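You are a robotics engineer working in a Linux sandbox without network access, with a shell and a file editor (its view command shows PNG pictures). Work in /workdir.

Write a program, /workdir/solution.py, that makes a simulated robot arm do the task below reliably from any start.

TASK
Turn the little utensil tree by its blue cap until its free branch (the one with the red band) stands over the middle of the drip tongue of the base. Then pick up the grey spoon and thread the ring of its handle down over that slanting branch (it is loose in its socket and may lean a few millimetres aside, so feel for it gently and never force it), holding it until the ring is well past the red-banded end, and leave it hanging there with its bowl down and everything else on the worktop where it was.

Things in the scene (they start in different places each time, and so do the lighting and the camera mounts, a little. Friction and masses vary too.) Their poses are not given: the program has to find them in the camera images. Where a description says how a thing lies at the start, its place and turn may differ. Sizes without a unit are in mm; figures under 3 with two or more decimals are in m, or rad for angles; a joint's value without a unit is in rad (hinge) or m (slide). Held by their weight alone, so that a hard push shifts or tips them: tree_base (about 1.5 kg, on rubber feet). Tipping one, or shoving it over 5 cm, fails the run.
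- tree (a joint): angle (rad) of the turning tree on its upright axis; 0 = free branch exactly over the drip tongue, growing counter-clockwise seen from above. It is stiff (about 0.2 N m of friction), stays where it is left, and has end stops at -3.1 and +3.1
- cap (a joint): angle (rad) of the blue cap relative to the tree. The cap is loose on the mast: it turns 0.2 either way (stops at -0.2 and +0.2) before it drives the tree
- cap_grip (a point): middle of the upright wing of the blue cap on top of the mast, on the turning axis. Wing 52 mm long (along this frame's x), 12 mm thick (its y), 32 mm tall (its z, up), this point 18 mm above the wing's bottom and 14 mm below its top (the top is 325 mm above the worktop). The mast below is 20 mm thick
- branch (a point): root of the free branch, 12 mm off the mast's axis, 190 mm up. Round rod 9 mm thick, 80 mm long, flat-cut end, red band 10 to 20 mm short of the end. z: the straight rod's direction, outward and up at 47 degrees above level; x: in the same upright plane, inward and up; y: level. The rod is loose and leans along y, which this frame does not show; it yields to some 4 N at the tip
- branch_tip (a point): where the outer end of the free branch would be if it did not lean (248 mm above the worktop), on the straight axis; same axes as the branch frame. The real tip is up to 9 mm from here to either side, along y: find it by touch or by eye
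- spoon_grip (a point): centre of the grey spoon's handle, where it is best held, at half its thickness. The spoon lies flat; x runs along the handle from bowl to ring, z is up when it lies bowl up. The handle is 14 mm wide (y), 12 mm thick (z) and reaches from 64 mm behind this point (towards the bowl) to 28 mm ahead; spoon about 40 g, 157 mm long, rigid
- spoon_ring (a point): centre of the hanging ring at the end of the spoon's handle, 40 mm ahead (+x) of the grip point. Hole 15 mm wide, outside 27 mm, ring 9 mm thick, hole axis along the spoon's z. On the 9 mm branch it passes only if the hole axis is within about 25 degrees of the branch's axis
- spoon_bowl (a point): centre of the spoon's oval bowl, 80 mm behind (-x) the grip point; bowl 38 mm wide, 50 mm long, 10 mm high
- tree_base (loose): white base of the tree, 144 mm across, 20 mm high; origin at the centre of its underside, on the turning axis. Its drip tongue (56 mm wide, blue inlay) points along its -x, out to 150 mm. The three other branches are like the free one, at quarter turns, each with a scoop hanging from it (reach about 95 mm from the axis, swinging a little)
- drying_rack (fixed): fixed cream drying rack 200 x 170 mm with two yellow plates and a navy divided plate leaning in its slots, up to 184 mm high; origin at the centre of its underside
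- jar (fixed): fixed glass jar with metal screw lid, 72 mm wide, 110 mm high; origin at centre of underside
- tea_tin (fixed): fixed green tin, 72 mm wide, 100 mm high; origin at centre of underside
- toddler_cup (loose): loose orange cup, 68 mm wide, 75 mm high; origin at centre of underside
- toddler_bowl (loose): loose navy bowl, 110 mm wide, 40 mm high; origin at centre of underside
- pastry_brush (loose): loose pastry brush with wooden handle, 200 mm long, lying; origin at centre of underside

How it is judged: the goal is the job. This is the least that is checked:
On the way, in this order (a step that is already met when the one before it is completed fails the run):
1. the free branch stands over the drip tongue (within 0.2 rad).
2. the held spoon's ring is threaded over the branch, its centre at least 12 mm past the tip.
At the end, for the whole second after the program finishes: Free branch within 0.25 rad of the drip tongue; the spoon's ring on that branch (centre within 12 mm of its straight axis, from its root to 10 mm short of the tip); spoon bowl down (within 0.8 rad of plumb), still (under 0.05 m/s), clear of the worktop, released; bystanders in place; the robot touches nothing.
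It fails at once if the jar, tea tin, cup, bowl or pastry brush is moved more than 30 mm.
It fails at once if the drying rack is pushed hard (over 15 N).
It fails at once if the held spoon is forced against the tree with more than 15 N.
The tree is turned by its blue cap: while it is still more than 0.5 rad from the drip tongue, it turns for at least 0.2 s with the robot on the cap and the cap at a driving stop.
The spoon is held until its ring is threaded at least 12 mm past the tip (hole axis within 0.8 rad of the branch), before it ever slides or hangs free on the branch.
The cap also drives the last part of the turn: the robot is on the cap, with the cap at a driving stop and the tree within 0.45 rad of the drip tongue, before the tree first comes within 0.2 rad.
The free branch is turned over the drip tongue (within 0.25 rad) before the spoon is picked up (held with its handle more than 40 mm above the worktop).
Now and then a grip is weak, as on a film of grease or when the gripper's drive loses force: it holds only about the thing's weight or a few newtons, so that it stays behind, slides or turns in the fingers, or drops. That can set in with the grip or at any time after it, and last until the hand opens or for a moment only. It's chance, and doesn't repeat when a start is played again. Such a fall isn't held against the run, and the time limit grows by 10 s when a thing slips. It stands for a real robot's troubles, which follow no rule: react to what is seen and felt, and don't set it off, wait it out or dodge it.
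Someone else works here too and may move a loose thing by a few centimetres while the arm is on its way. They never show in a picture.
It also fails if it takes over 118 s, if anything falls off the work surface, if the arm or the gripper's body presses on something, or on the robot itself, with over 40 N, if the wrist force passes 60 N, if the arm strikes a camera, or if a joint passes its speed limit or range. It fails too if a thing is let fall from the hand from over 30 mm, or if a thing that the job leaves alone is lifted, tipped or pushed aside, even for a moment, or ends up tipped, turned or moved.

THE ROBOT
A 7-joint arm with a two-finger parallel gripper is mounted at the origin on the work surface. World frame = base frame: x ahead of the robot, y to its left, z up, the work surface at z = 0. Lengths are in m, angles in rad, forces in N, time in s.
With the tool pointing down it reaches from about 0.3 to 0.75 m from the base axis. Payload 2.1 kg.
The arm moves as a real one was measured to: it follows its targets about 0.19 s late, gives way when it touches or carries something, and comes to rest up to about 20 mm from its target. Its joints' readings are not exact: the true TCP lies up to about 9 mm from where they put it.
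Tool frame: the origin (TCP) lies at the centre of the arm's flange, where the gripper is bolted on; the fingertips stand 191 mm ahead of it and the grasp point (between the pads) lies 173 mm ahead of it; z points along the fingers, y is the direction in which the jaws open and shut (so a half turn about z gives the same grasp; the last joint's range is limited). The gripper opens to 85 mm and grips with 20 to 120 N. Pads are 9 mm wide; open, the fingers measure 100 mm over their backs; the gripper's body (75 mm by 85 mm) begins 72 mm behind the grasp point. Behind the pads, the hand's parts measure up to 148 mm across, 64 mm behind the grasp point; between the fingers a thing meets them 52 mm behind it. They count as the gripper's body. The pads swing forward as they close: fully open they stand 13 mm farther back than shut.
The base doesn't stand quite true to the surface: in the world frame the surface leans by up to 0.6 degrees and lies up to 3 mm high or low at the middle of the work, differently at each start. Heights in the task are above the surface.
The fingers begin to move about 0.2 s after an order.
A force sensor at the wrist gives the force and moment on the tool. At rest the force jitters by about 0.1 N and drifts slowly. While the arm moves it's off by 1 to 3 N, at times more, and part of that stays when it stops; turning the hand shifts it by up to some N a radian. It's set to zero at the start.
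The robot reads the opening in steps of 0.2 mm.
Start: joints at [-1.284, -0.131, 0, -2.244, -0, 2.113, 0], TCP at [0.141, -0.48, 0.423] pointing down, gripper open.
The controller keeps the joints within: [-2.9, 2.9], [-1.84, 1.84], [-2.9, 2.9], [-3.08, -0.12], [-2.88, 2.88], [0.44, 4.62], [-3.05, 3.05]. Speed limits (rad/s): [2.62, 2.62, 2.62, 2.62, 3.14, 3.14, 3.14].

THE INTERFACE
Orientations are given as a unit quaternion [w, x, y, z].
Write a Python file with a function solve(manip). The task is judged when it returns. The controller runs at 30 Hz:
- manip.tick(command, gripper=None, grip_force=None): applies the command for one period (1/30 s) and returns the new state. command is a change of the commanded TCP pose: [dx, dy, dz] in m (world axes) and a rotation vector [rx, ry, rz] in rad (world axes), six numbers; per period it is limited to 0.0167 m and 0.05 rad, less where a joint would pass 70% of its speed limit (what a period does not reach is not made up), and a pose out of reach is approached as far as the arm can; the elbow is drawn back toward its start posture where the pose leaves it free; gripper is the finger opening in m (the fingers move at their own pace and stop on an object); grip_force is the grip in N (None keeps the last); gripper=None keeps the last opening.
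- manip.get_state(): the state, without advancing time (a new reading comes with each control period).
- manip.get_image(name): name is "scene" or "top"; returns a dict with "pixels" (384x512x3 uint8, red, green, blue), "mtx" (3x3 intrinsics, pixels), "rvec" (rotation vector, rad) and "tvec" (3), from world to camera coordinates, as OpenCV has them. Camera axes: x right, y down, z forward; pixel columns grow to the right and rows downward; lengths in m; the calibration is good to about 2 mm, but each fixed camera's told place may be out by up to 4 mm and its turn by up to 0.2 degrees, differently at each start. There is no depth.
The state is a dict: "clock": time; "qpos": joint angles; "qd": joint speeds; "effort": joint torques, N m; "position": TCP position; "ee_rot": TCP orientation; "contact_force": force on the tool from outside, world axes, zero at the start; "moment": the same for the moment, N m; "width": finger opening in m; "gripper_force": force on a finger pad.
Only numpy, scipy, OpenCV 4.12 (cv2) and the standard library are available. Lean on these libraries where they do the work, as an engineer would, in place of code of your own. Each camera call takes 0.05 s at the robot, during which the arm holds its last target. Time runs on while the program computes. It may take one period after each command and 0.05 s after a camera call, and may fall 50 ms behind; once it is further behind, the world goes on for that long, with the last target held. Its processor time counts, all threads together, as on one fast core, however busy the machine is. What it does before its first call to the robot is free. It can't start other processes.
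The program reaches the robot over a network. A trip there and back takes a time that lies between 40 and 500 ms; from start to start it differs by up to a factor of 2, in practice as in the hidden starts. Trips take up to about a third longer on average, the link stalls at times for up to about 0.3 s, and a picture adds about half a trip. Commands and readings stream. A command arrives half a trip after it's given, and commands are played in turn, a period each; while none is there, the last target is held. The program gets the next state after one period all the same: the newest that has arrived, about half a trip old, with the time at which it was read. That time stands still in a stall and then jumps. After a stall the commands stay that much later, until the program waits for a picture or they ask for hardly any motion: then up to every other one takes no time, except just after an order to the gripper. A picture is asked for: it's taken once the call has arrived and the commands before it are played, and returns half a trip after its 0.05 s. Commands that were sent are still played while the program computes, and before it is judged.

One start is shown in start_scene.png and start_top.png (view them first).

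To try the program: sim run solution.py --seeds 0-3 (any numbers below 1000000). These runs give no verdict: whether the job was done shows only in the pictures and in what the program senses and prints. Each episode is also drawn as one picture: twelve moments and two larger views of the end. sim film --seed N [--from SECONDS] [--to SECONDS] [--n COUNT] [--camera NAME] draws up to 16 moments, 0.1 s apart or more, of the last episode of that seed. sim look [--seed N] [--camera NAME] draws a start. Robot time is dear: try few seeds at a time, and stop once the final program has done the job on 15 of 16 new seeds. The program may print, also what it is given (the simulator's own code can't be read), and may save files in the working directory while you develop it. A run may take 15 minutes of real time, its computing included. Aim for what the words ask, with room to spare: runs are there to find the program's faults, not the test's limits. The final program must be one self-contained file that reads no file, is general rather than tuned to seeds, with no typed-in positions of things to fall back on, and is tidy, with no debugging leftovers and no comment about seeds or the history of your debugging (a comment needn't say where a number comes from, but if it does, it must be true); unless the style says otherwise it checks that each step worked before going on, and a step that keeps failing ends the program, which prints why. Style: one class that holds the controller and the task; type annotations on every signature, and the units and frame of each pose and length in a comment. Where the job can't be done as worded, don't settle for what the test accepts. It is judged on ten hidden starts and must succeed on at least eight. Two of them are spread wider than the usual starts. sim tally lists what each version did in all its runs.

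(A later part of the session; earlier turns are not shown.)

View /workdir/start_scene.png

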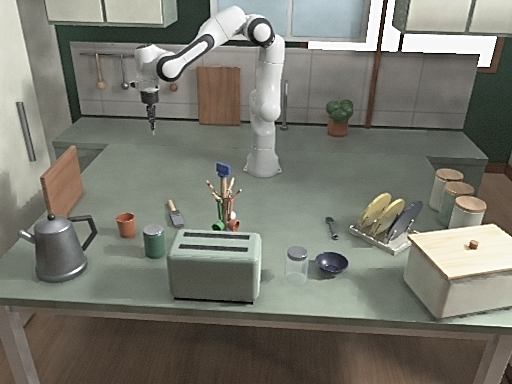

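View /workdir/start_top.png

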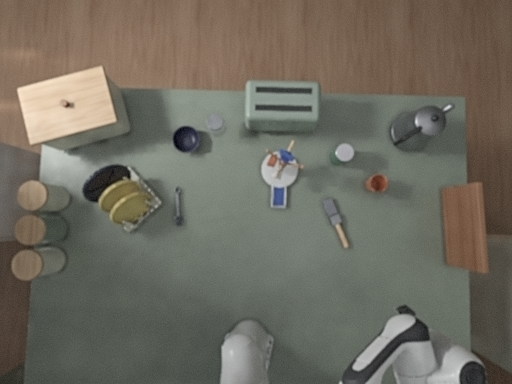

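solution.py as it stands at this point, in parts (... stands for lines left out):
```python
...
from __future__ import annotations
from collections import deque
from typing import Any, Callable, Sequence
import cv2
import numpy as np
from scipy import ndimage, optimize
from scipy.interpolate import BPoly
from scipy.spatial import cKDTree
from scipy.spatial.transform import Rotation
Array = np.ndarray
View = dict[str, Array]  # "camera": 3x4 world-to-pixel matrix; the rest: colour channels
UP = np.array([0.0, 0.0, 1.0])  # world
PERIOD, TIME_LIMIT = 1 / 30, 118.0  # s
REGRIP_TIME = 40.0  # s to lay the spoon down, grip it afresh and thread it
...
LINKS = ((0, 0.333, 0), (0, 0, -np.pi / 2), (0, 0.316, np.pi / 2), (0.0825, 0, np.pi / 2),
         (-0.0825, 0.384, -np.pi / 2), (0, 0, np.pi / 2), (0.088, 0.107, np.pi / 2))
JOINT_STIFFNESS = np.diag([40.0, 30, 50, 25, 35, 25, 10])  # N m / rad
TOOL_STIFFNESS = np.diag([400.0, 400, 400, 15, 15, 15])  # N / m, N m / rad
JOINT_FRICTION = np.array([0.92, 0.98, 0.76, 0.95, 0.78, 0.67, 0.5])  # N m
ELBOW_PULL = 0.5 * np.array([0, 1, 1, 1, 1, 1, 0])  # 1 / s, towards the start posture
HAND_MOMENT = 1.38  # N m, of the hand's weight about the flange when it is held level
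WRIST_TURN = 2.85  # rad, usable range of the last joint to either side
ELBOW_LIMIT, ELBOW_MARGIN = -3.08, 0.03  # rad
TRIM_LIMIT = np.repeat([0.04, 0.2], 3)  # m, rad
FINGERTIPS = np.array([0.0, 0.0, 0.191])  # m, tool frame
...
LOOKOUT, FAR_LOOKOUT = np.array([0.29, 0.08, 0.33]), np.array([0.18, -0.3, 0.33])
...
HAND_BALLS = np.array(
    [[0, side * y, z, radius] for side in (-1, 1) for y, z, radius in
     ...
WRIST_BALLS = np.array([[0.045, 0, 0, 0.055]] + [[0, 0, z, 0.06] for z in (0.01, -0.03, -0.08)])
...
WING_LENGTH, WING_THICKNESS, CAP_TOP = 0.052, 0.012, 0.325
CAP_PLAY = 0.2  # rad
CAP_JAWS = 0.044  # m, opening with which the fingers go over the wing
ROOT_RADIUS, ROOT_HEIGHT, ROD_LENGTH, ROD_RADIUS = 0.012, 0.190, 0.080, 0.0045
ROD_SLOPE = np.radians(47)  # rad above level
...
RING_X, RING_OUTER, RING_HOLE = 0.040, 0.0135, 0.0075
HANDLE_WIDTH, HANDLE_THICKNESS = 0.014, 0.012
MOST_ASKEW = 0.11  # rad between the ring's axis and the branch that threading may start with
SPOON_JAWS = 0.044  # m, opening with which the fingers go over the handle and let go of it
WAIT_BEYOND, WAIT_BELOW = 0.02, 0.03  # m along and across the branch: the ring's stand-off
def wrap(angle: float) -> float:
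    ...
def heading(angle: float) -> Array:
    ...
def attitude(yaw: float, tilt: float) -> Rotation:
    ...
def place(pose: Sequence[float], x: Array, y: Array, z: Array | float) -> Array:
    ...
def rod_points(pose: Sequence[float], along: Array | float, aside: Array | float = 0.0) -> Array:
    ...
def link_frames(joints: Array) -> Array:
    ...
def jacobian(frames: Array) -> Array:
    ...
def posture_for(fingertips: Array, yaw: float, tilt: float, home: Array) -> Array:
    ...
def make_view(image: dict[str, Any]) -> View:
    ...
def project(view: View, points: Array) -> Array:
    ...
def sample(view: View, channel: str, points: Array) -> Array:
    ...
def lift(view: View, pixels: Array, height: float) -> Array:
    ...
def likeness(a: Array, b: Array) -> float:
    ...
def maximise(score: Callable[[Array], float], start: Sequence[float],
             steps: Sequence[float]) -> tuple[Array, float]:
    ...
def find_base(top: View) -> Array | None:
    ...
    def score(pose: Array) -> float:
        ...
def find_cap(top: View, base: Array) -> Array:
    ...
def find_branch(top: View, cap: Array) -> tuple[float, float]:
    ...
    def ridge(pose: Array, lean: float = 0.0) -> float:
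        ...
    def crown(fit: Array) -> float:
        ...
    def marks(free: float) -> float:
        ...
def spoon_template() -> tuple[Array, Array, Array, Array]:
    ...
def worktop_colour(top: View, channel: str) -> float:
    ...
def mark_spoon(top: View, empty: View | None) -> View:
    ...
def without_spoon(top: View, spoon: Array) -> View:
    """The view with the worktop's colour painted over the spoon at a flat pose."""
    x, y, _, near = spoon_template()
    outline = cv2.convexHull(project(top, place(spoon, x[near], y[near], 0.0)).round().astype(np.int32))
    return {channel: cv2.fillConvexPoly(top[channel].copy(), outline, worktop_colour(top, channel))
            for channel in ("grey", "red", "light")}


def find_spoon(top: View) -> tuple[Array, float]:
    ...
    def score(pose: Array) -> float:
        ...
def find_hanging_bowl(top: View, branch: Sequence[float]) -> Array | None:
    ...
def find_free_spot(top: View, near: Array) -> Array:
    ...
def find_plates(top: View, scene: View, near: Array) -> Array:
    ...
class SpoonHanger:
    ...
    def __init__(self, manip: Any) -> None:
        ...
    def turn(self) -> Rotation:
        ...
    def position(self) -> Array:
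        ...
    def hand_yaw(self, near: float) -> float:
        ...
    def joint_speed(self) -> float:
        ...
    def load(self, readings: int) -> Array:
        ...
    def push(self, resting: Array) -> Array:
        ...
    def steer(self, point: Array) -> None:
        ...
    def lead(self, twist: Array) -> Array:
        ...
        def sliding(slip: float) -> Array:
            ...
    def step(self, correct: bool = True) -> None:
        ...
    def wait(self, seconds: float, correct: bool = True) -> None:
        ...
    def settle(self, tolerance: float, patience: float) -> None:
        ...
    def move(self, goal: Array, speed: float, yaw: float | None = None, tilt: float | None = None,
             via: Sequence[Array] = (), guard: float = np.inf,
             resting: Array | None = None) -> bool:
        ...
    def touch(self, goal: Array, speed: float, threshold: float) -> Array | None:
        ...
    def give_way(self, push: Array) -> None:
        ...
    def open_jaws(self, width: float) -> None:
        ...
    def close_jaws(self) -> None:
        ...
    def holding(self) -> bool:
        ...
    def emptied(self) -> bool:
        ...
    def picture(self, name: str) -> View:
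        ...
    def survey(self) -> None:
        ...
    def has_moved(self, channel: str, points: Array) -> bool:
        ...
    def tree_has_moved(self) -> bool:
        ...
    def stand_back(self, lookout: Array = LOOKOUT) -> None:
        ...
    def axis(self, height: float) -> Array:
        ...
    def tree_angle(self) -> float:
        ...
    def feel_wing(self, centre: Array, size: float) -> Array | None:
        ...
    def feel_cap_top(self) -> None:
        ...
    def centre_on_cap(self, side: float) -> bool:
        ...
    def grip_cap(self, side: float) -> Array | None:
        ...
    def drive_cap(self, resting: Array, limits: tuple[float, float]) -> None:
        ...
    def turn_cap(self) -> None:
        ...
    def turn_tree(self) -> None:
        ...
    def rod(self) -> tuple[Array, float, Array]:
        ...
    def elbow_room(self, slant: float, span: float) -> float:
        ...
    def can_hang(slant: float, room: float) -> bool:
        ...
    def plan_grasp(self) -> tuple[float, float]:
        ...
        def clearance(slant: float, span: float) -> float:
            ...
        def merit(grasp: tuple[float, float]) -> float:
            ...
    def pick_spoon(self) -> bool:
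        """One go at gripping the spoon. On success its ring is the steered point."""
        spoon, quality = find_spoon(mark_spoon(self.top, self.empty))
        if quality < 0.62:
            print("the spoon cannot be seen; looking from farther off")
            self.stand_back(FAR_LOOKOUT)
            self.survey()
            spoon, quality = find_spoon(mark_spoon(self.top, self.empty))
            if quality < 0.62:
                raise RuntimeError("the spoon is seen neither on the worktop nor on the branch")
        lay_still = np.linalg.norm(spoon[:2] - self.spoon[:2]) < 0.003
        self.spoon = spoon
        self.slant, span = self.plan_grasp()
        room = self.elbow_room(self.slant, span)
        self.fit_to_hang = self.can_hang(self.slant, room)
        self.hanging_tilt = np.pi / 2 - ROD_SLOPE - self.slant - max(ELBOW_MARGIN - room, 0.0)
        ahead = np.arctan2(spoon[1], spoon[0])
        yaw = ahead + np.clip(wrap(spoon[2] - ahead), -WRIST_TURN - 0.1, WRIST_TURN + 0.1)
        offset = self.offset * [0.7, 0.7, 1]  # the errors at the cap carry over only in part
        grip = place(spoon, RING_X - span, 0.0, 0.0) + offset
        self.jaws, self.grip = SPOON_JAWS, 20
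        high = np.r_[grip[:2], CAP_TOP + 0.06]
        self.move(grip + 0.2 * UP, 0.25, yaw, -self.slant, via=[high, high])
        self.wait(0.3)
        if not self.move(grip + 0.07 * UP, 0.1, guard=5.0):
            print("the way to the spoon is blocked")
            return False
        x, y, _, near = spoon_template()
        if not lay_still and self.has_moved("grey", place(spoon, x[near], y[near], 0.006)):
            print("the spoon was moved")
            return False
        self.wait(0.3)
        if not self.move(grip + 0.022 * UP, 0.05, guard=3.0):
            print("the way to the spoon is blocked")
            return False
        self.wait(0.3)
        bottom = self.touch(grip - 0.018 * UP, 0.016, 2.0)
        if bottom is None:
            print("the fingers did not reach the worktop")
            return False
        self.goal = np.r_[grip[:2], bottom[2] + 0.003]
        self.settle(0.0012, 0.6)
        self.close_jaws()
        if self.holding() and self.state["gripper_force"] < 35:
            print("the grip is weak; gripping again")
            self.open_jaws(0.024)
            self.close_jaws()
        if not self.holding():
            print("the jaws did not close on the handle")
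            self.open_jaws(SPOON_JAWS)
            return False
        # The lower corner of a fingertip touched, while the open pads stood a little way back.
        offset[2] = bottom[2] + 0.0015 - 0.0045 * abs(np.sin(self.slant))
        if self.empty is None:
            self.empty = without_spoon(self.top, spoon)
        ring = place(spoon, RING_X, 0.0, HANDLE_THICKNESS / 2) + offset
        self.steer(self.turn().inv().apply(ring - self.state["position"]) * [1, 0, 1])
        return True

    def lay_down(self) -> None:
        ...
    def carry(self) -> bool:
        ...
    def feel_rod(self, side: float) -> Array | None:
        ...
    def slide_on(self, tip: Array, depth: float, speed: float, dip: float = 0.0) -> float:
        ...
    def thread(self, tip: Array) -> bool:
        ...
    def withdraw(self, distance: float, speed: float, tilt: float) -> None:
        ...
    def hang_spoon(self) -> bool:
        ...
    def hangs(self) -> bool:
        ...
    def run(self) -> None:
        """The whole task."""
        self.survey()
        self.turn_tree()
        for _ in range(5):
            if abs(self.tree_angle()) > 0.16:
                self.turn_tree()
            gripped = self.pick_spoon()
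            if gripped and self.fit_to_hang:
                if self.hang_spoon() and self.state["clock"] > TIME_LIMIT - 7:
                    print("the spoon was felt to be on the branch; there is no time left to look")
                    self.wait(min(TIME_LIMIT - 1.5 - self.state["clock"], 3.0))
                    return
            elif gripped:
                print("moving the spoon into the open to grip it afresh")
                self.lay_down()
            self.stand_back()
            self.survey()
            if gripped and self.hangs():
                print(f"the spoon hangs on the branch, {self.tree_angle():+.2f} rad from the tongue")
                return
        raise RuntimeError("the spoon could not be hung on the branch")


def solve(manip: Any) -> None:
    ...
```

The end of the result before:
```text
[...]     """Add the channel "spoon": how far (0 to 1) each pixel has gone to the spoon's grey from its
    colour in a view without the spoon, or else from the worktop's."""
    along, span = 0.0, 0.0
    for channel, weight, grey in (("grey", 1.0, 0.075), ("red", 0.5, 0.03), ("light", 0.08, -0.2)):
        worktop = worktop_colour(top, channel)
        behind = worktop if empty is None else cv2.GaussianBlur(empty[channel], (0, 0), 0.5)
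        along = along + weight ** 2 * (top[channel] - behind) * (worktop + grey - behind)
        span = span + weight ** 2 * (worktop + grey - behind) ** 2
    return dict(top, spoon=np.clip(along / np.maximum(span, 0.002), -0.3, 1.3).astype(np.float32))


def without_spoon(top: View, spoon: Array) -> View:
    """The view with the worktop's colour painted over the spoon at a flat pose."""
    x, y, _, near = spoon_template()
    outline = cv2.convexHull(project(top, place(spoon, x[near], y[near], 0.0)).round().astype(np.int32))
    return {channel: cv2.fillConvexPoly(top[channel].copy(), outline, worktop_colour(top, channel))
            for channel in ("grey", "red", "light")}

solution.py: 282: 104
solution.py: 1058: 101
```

```bash
cd /workdir && cat > e10.py <<'EOF'
exec(open('ed1.py').read())
rep('''    outline = cv2.convexHull(project(top, place(spoon, x[near], y[near], 0.0)).round().astype(np.int32))
''','''    pixels = project(top, place(spoon, x[near], y[near], 0.0))
    outline = cv2.convexHull(pixels.round().astype(np.int32))
''')
rep('"the spoon is seen neither on the worktop nor on the branch"','"the spoon is nowhere to be seen"')
rep('the spoon hangs on the branch, {self.tree_angle():+.2f} rad from the tongue','the spoon hangs; the branch is {self.tree_angle():+.2f} rad off the tongue')
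rep('''                print(f"the spoon hangs; the branch is {self.tree_angle():+.2f} rad off the tongue")''','''                print(f"the spoon hangs, with the tree at {self.tree_angle():+.2f} rad")''')
open('solution.py','w').write(s)
EOF
python3 e10.py; awk 'length>100{print FILENAME": "FNR": "length}' solution.py; python3 - <<'EOF'
import ast
t=ast.parse(open('/workdir/solution.py').read())
for n in ast.walk(t):
    if isinstance(n,ast.FunctionDef):
        if n.returns is None or any(a.annotation is None and a.arg!='self' for a in n.args.args):print('missing',n.name)
EOF
sim run solution.py --seeds 200-203
```

```text
seed 200: ran (70.79 s, 1.68 s of it while the program computed)
  peaks (forces smoothed over 0.04 s; joint_speed as a share of its limit): {'wrist_N': 16.16, 'joint_speed': 0.71}
  printed:
    the free branch stands -0.02 rad from the tongue
    the ring is 50 mm past the tip
    the spoon hangs, with the tree at -0.03 rad
seed 201: ran (75.28 s, 1.68 s of it while the program computed)
  peaks (forces smoothed over 0.04 s; joint_speed as a share of its limit): {'wrist_N': 15.53, 'joint_speed': 0.61}
  printed:
    the free branch stands +0.00 rad from the tongue
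    the ring is 51 mm past the tip
    the spoon hangs, with the tree at -0.00 rad
seed 202: ran (73.19 s, 1.48 s of it while the program computed)
  peaks (forces smoothed over 0.04 s; joint_speed as a share of its limit): {'wrist_N': 17.18, 'joint_speed': 0.71}
  printed:
    the free branch stands -0.10 rad from the tongue
    the ring is 50 mm past the tip
    the spoon hangs, with the tree at -0.11 rad
seed 203: ran (77.96 s, 2.12 s of it while the program computed)
  peaks (forces smoothed over 0.04 s; joint_speed as a share of its limit): {'wrist_N': 15.66, 'joint_speed': 0.55}; upsets: ['spoon was moved 23 mm at 35.2 s']
  printed:
    the free branch stands +0.01 rad from the tongue
    the spoon was moved
    the ring is 53 mm past the tip
    the spoon hangs, with the tree at +0.01 rad
seed 200 drawn, picture: /workdir/pics/film_44_200.png
seed 201 drawn, picture: /workdir/pics/film_44_201.png
seed 202 drawn, picture: /workdir/pics/film_44_202.png
seed 203 drawn, picture: /workdir/pics/film_44_203.png
4 run
```

View /workdir/pics/film_44_200.png

View /workdir/pics/film_44_202.png

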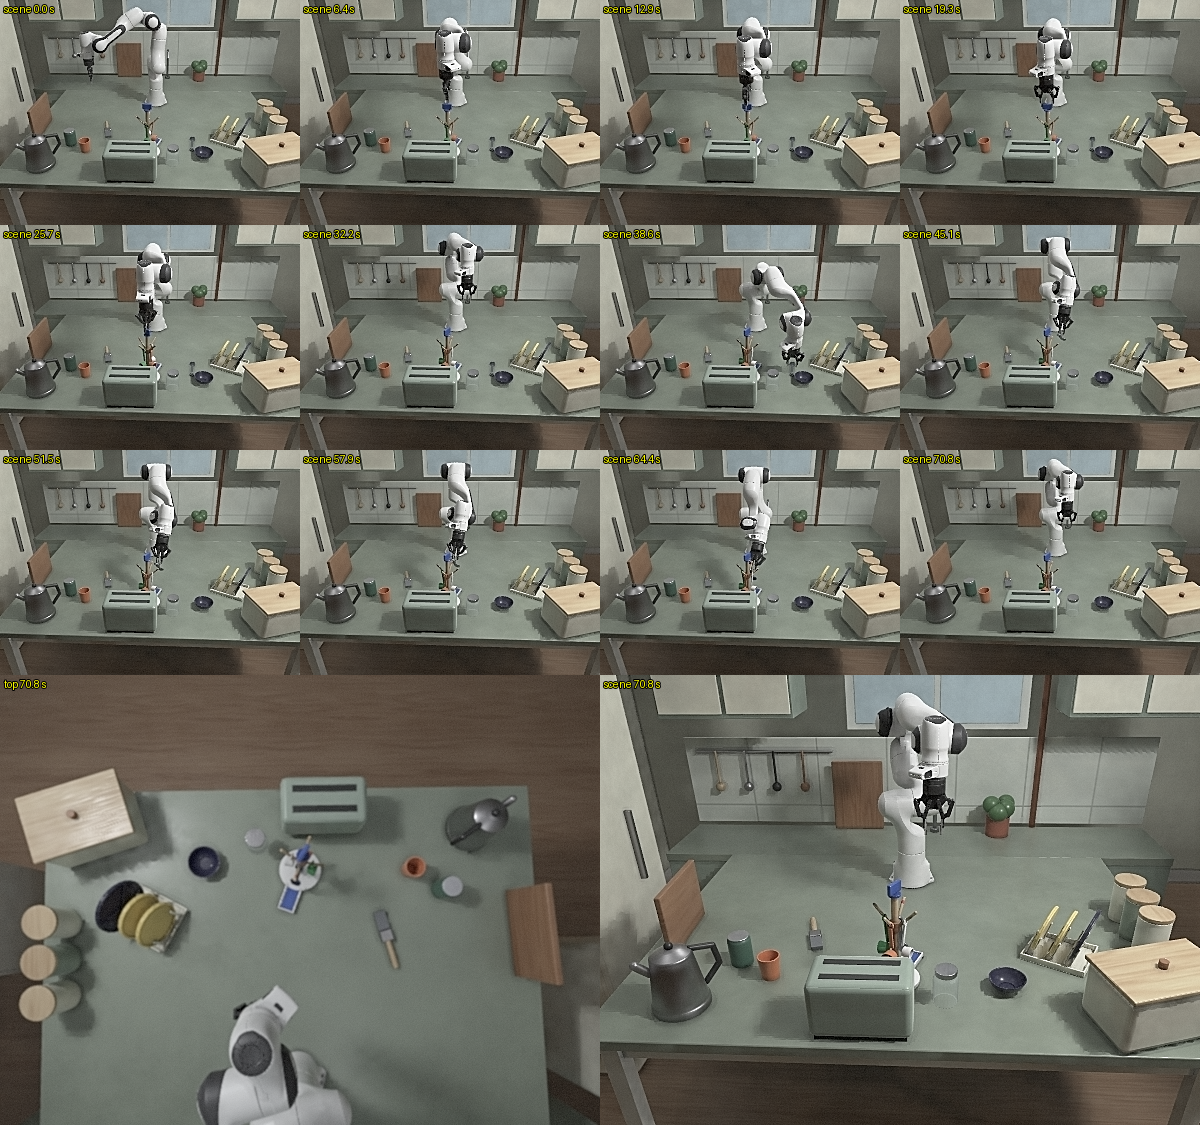

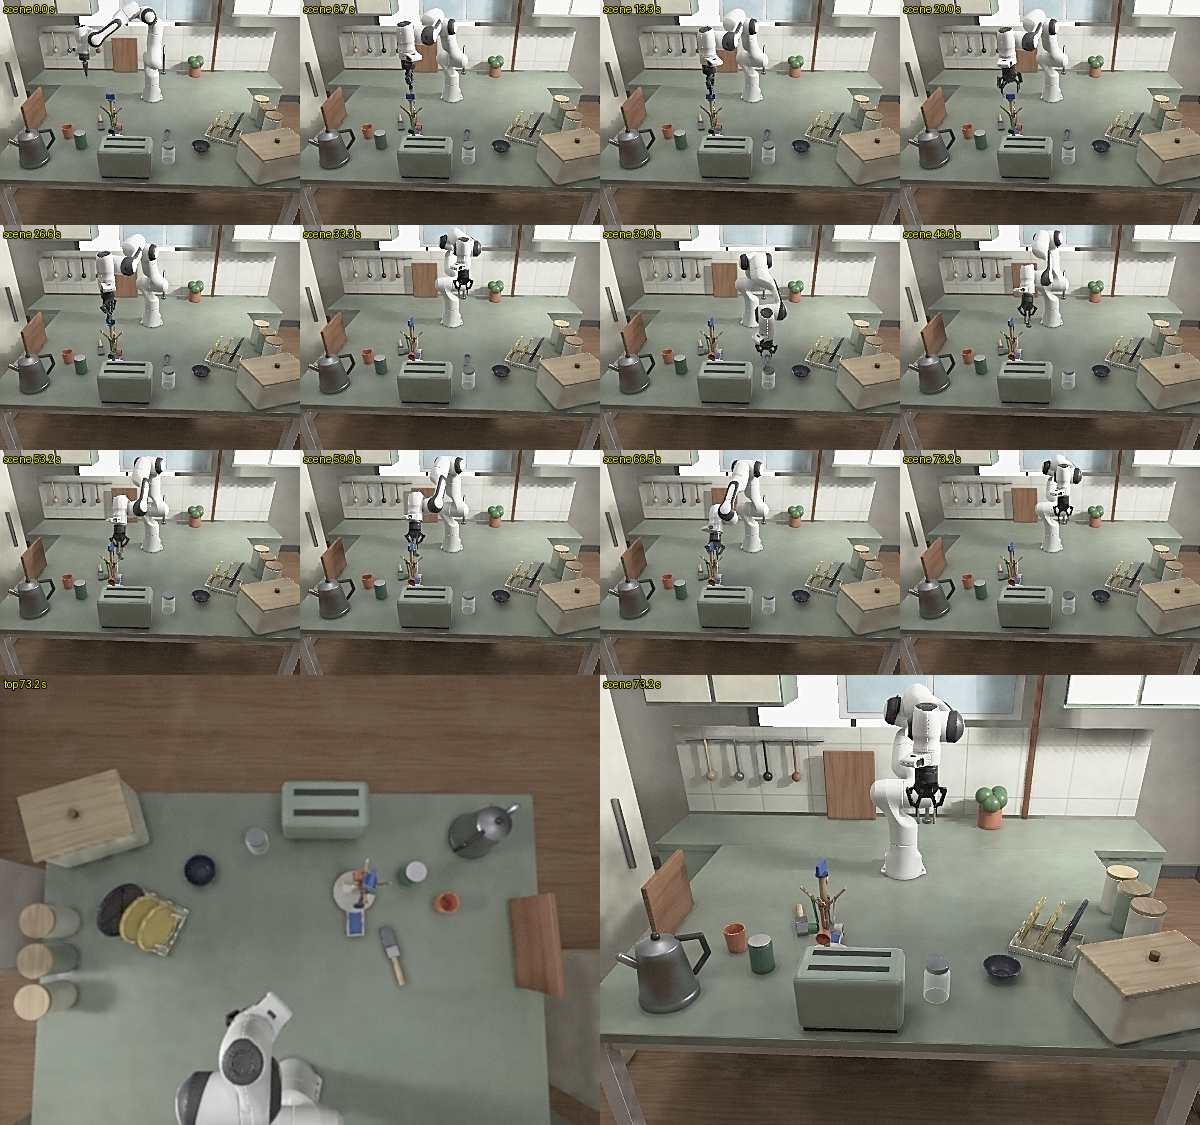

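```bash
cd /workdir && sim run solution.py --seeds 204-209 | grep -v drawn
```

```text
seed 204: ran (68.81 s, 1.71 s of it while the program computed)
  peaks (forces smoothed over 0.04 s; joint_speed as a share of its limit): {'wrist_N': 15.59, 'joint_speed': 0.71}
  printed:
    the free branch stands -0.01 rad from the tongue
    the ring is 52 mm past the tip
    the spoon hangs, with the tree at -0.03 rad
seed 205: ran (79.74 s, 2.58 s of it while the program computed)
  peaks (forces smoothed over 0.04 s; joint_speed as a share of its limit): {'wrist_N': 15.95, 'joint_speed': 0.68}; upsets: ['spoon was moved 21 mm at 35.1 s']
  printed:
    the free branch stands -0.08 rad from the tongue
    the spoon was moved
    the ring is 48 mm past the tip
    the spoon hangs, with the tree at -0.09 rad
seed 206: ran (79.05 s, 2.23 s of it while the program computed)
  peaks (forces smoothed over 0.04 s; joint_speed as a share of its limit): {'wrist_N': 16.58, 'joint_speed': 0.53}; upsets: ['spoon was moved 22 mm at 36.9 s']
  printed:
    the free branch stands +0.00 rad from the tongue
    the spoon was moved
    the ring is 54 mm past the tip
    the spoon hangs, with the tree at -0.02 rad
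seed 207: ran (83.18 s, 2.57 s of it while the program computed)
  peaks (forces smoothed over 0.04 s; joint_speed as a share of its limit): {'wrist_N': 16.68, 'joint_speed': 0.53}; upsets: ['spoon was moved 16 mm at 36.3 s']
  printed:
    the free branch stands -0.03 rad from the tongue
    the spoon was moved
    the ring is 52 mm past the tip
    the spoon hangs, with the tree at -0.01 rad
seed 208: ran (74.12 s, 1.79 s of it while the program computed)
  peaks (forces smoothed over 0.04 s; joint_speed as a share of its limit): {'wrist_N': 17.13, 'joint_speed': 0.68}
  printed:
    the free branch stands +0.00 rad from the tongue
    the ring is 51 mm past the tip
    the spoon hangs, with the tree at -0.00 rad
seed 209: ran (66.23 s, 1.4 s of it while the program computed)
  peaks (forces smoothed over 0.04 s; joint_speed as a share of its limit): {'wrist_N': 17.08, 'joint_speed': 0.66}
  printed:
    the free branch stands -0.02 rad from the tongue
    the ring is 52 mm past the tip
    the spoon hangs, with the tree at -0.03 rad
6 run
```

```bash
cd /workdir && sim run solution.py --seeds 210-215 | grep -v drawn; ls pics | tail -20
```

```text
seed 210: ran (83.66 s, 2.5 s of it while the program computed)
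  peaks (forces smoothed over 0.04 s; joint_speed as a share of its limit): {'wrist_N': 17.06, 'joint_speed': 0.71}; upsets: ['spoon was moved 23 mm at 35.9 s']
  printed:
    the free branch stands -0.04 rad from the tongue
    the spoon was moved
    the ring is 49 mm past the tip
    the spoon hangs, with the tree at -0.05 rad
seed 211: ran (106.57 s, 2.8 s of it while the program computed)
  peaks (forces smoothed over 0.04 s; joint_speed as a share of its limit): {'wrist_N': 16.25, 'joint_speed': 0.7}; upsets: ['spoon was moved 22 mm at 37.8 s']
  printed:
    the free branch stands -0.06 rad from the tongue
    the ring did not go onto the branch
    laying the spoon down to grip it afresh
    the ring is 50 mm past the tip
    the spoon hangs, with the tree at -0.06 rad
seed 212: ran (71.53 s, 1.41 s of it while the program computed)
  peaks (forces smoothed over 0.04 s; joint_speed as a share of its limit): {'wrist_N': 16.09, 'joint_speed': 0.71}
  printed:
    the free branch stands -0.03 rad from the tongue
    the ring is 53 mm past the tip
    the spoon hangs, with the tree at -0.05 rad
seed 213: ran (72.13 s, 1.45 s of it while the program computed)
  peaks (forces smoothed over 0.04 s; joint_speed as a share of its limit): {'wrist_N': 16.79, 'joint_speed': 0.71}
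  printed:
    the free branch stands -0.02 rad from the tongue
    the ring is 49 mm past the tip
    the spoon hangs, with the tree at -0.02 rad
seed 214: ran (83.47 s, 2.08 s of it while the program computed)
  peaks (forces smoothed over 0.04 s; joint_speed as a share of its limit): {'wrist_N': 16.08, 'joint_speed': 0.59}; upsets: ['spoon was moved 24 mm at 38.0 s']
  printed:
    the free branch stands -0.02 rad from the tongue
    the spoon was moved
    the ring is 54 mm past the tip
    the spoon hangs, with the tree at -0.01 rad
seed 215: ran (82.63 s, 2.48 s of it while the program computed)
  peaks (forces smoothed over 0.04 s; joint_speed as a share of its limit): {'wrist_N': 16.55, 'joint_speed': 0.7}; upsets: ['spoon was moved 25 mm at 36.4 s']
  printed:
    the free branch stands -0.08 rad from the tongue
    the spoon was moved
    the ring is 50 mm past the tip
    the spoon hangs, with the tree at -0.07 rad
6 run
film_44_200.png
film_44_201.png
film_44_202.png
film_44_203.png
film_50_204.png
film_50_205.png
film_50_206.png
film_50_207.png
film_50_208.png
film_50_209.png
film_56_210.png
film_56_211.png
film_56_212.png
film_56_213.png
film_56_214.png
film_56_215.png
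look_1.png
look_2.png
part_0_172.png
part_1_172.png
```

```bash
cd /workdir && cat > mont.py <<'EOF'
import cv2,glob,sys,numpy as np
fs=sorted(sys.argv[1:],key=lambda f:f[-7:]);T=[]
for f in fs:
    im=cv2.imread(f);top=im[675:,:600].astype(int);sc=im[675:,600:].astype(int)
    def cap(a,y0,y1,x0,x1):
        m=((a[...,0]-np.maximum(a[...,1],a[...,2]))>40);m[:y0]=0;m[y1:]=0;m[:,:x0]=0;m[:,x1:]=0
        ys,xs=np.nonzero(m);k=ys<ys.min()+12;return int(xs[k].mean()),int(ys[k].mean())
    x,y=cap(top,120,300,190,450);a=top[y-25:y+75,x-55:x+45]
    x,y=cap(sc,150,300,150,420);b=sc[y-5:y+95,x-50:x+50]
    t=cv2.resize(np.hstack([a,b]).astype(np.uint8),None,fx=2.5,fy=2.5,interpolation=cv2.INTER_CUBIC)
    cv2.putText(t,f[-7:-4],(3,18),0,.6,(0,255,255),2);T.append(t)
while len(T)%4:T.append(T[0]*0)
cv2.imwrite('z.png',np.vstack([np.hstack(T[i:i+4]) for i in range(0,len(T),4)]))
EOF
python3 mont.py pics/film_44_2*.png pics/film_50_2* pics/film_56_2*; sim film --seed 211 --from 34 --to 75 --n 16 --camera top
```

View /workdir/z.png

```text
picture: /workdir/pics/part_2_211.png
```

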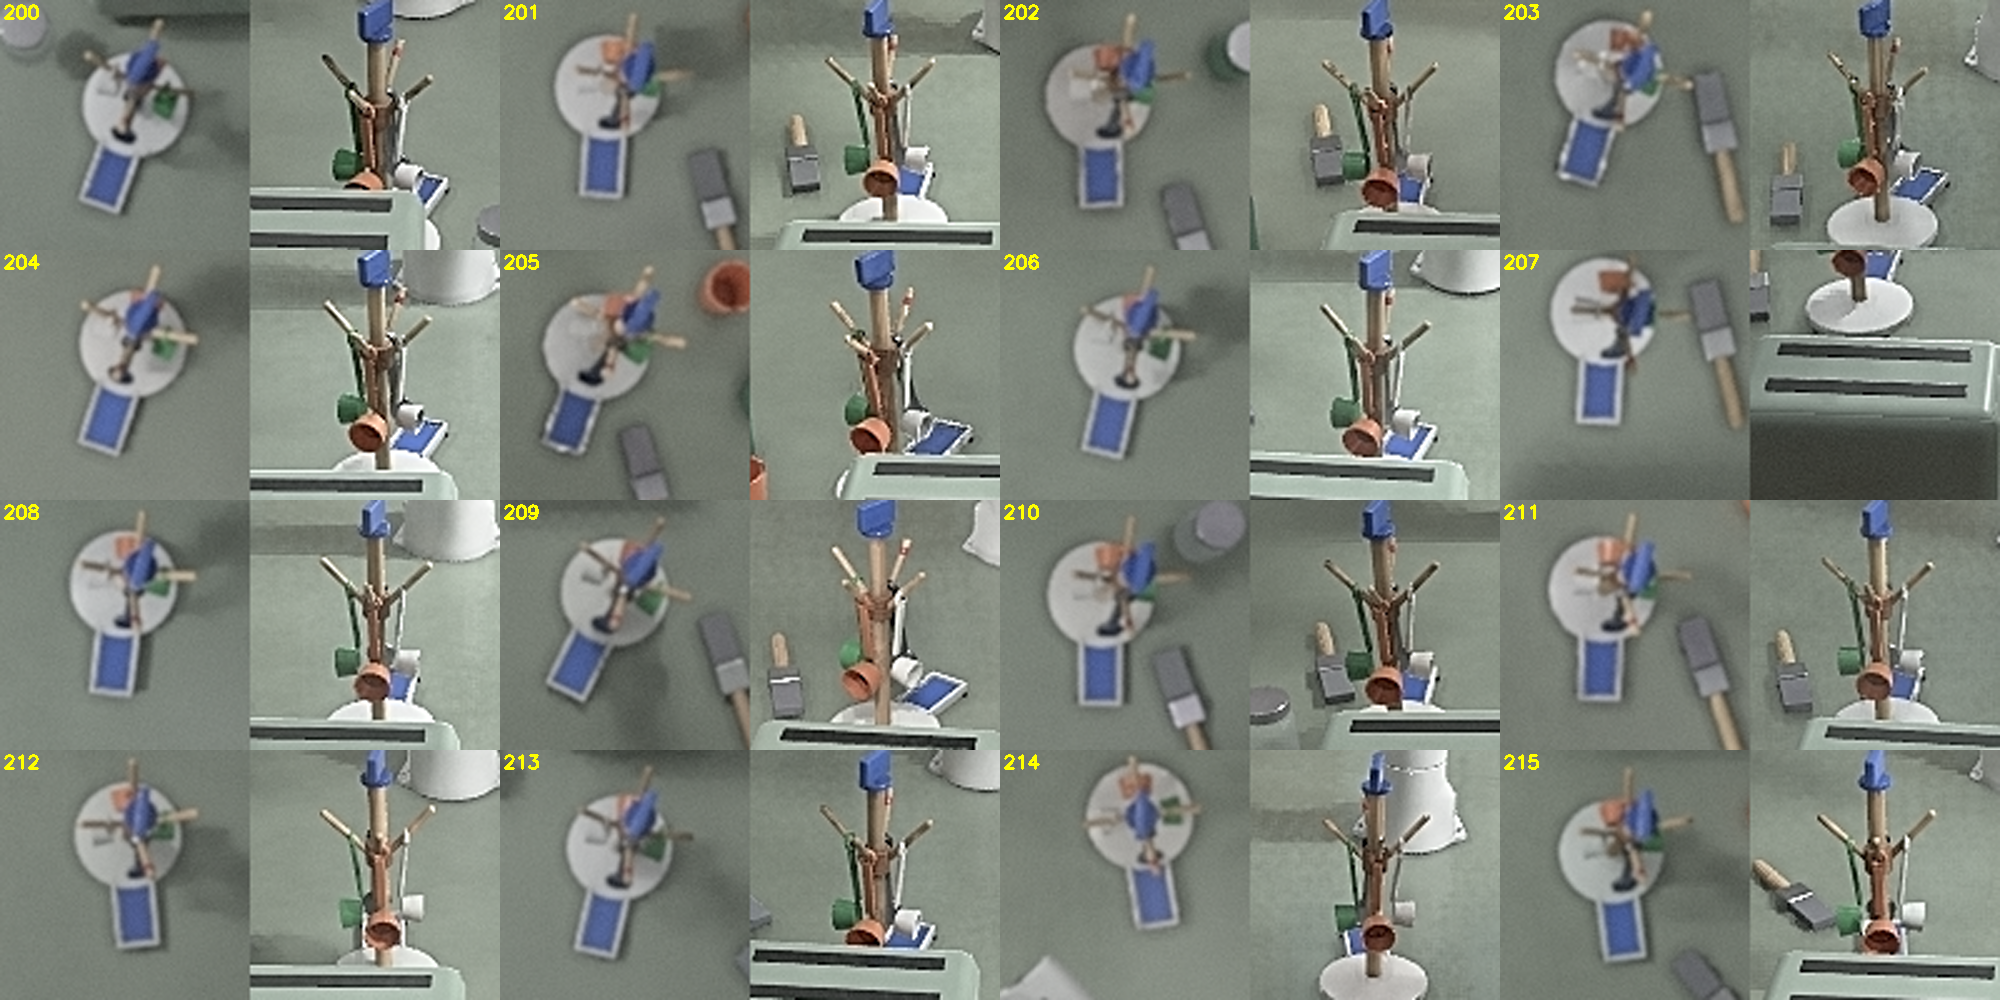

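View /workdir/pics/part_2_211.png

View /workdir/pics/film_56_211.png

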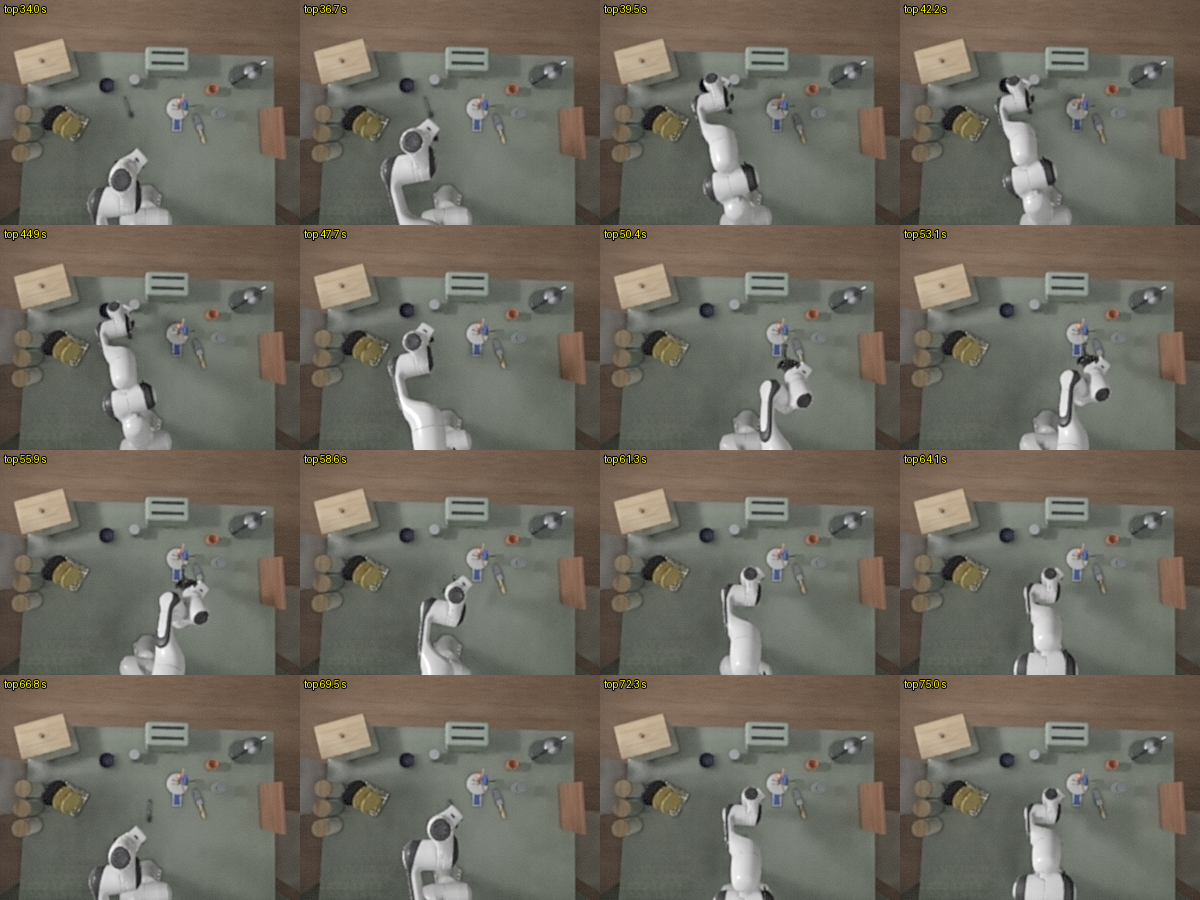

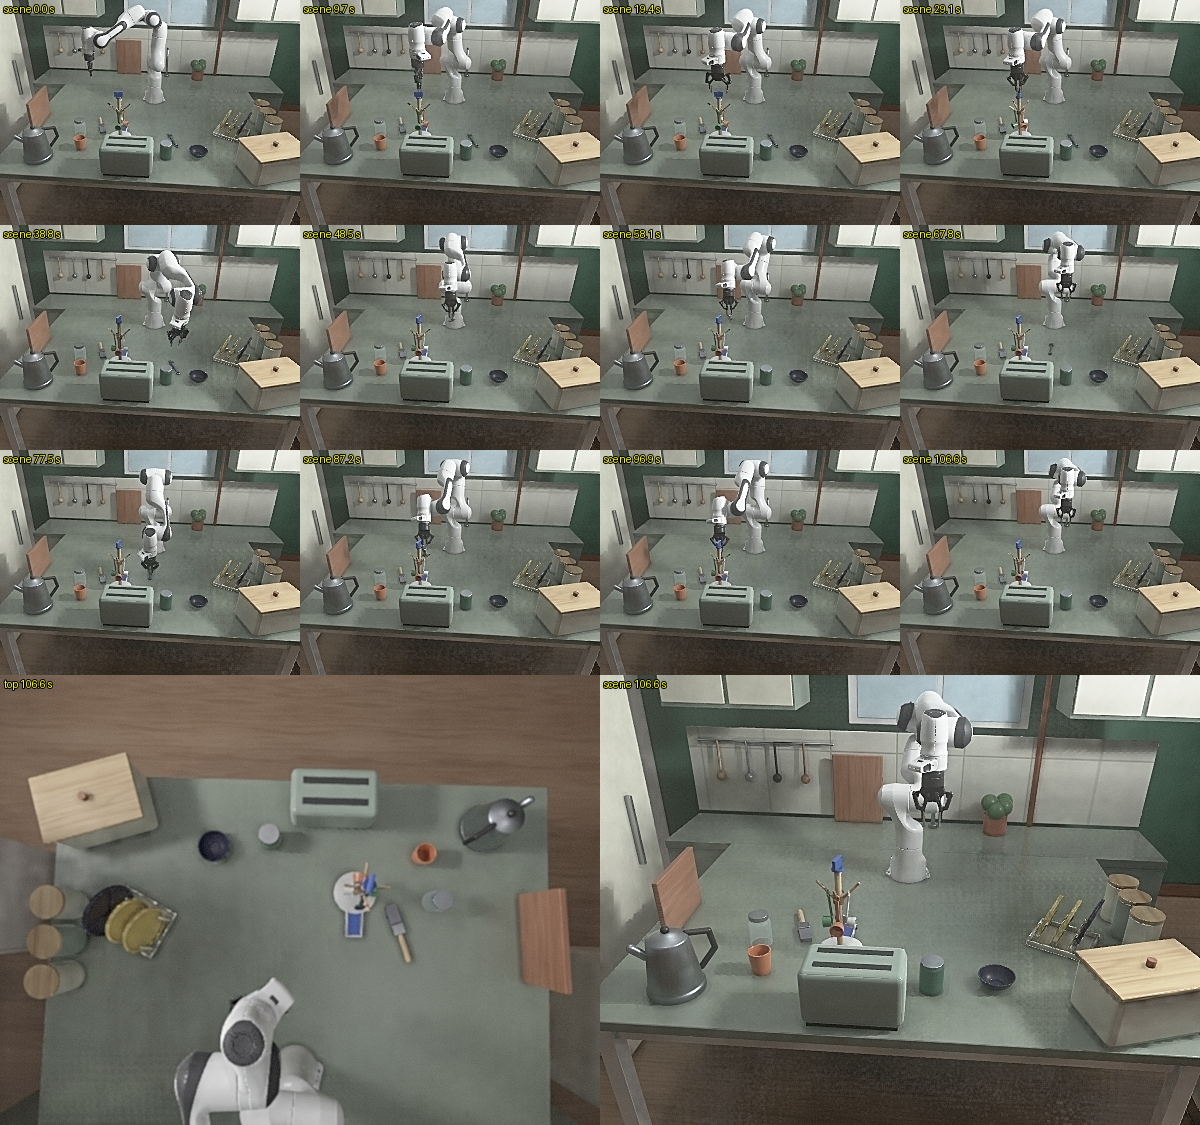

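```bash
cd /workdir && sim tally | tail -70; grep -n -i -E "seed|dbg|debug|open\(|pickle" solution.py; wc -l solution.py; sed -n 12,22p solution.py
```

```text
versions 1-4: 16 runs
version 5, dev.py: 2 runs, on seeds 1-2; peak wrist force 6 N, highest fall 2 mm, largest shift of a thing to be left alone 0 mm
version 6, dev.py: 4 runs, on seeds 3-6; peak wrist force 8 N, highest fall 2 mm, largest shift of a thing to be left alone 0 mm
version 7, dev.py: 6 runs, on seeds 3-4,11,104,150,172; peak wrist force 17 N, highest fall 4 mm, largest shift of a thing to be left alone 0 mm
version 8, inj_23.py: 1 runs, on seeds 23; peak wrist force 19 N, highest fall 0 mm, largest shift of a thing to be left alone 0 mm
version 9, inj_21.py: 1 runs, on seeds 21; peak wrist force 16 N, highest fall 108 mm, largest shift of a thing to be left alone 0 mm
version 10, inj_20.py: 1 runs, on seeds 20; peak wrist force 16 N, highest fall 174 mm, largest shift of a thing to be left alone 0 mm
version 11, inj_22.py: 1 runs, on seeds 22; peak wrist force 18 N, highest fall 0 mm, largest shift of a thing to be left alone 0 mm
version 12, dev.py: 2 runs, on seeds 155,172; peak wrist force 17 N, highest fall 1 mm, largest shift of a thing to be left alone 0 mm
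version 13, inj_23.py: 1 runs, on seeds 23; peak wrist force 16 N, highest fall 141 mm, largest shift of a thing to be left alone 0 mm
version 14, inj_22.py: 1 runs, on seeds 22; peak wrist force 19 N, highest fall 1 mm, largest shift of a thing to be left alone 0 mm
version 15, dev.py: 4 runs, on seeds 30-31,155,167; peak wrist force 18 N, highest fall 2 mm, largest shift of a thing to be left alone 0 mm
version 16, solution.py as it stands: 16 runs, on seeds 200-215; peak wrist force 17 N, highest fall 3 mm, largest shift of a thing to be left alone 0 mm
1069 solution.py

from collections import deque
from typing import Any, Callable, Sequence

import cv2
import numpy as np
from scipy import ndimage, optimize
from scipy.interpolate import BPoly
from scipy.spatial import cKDTree
from scipy.spatial.transform import Rotation
```

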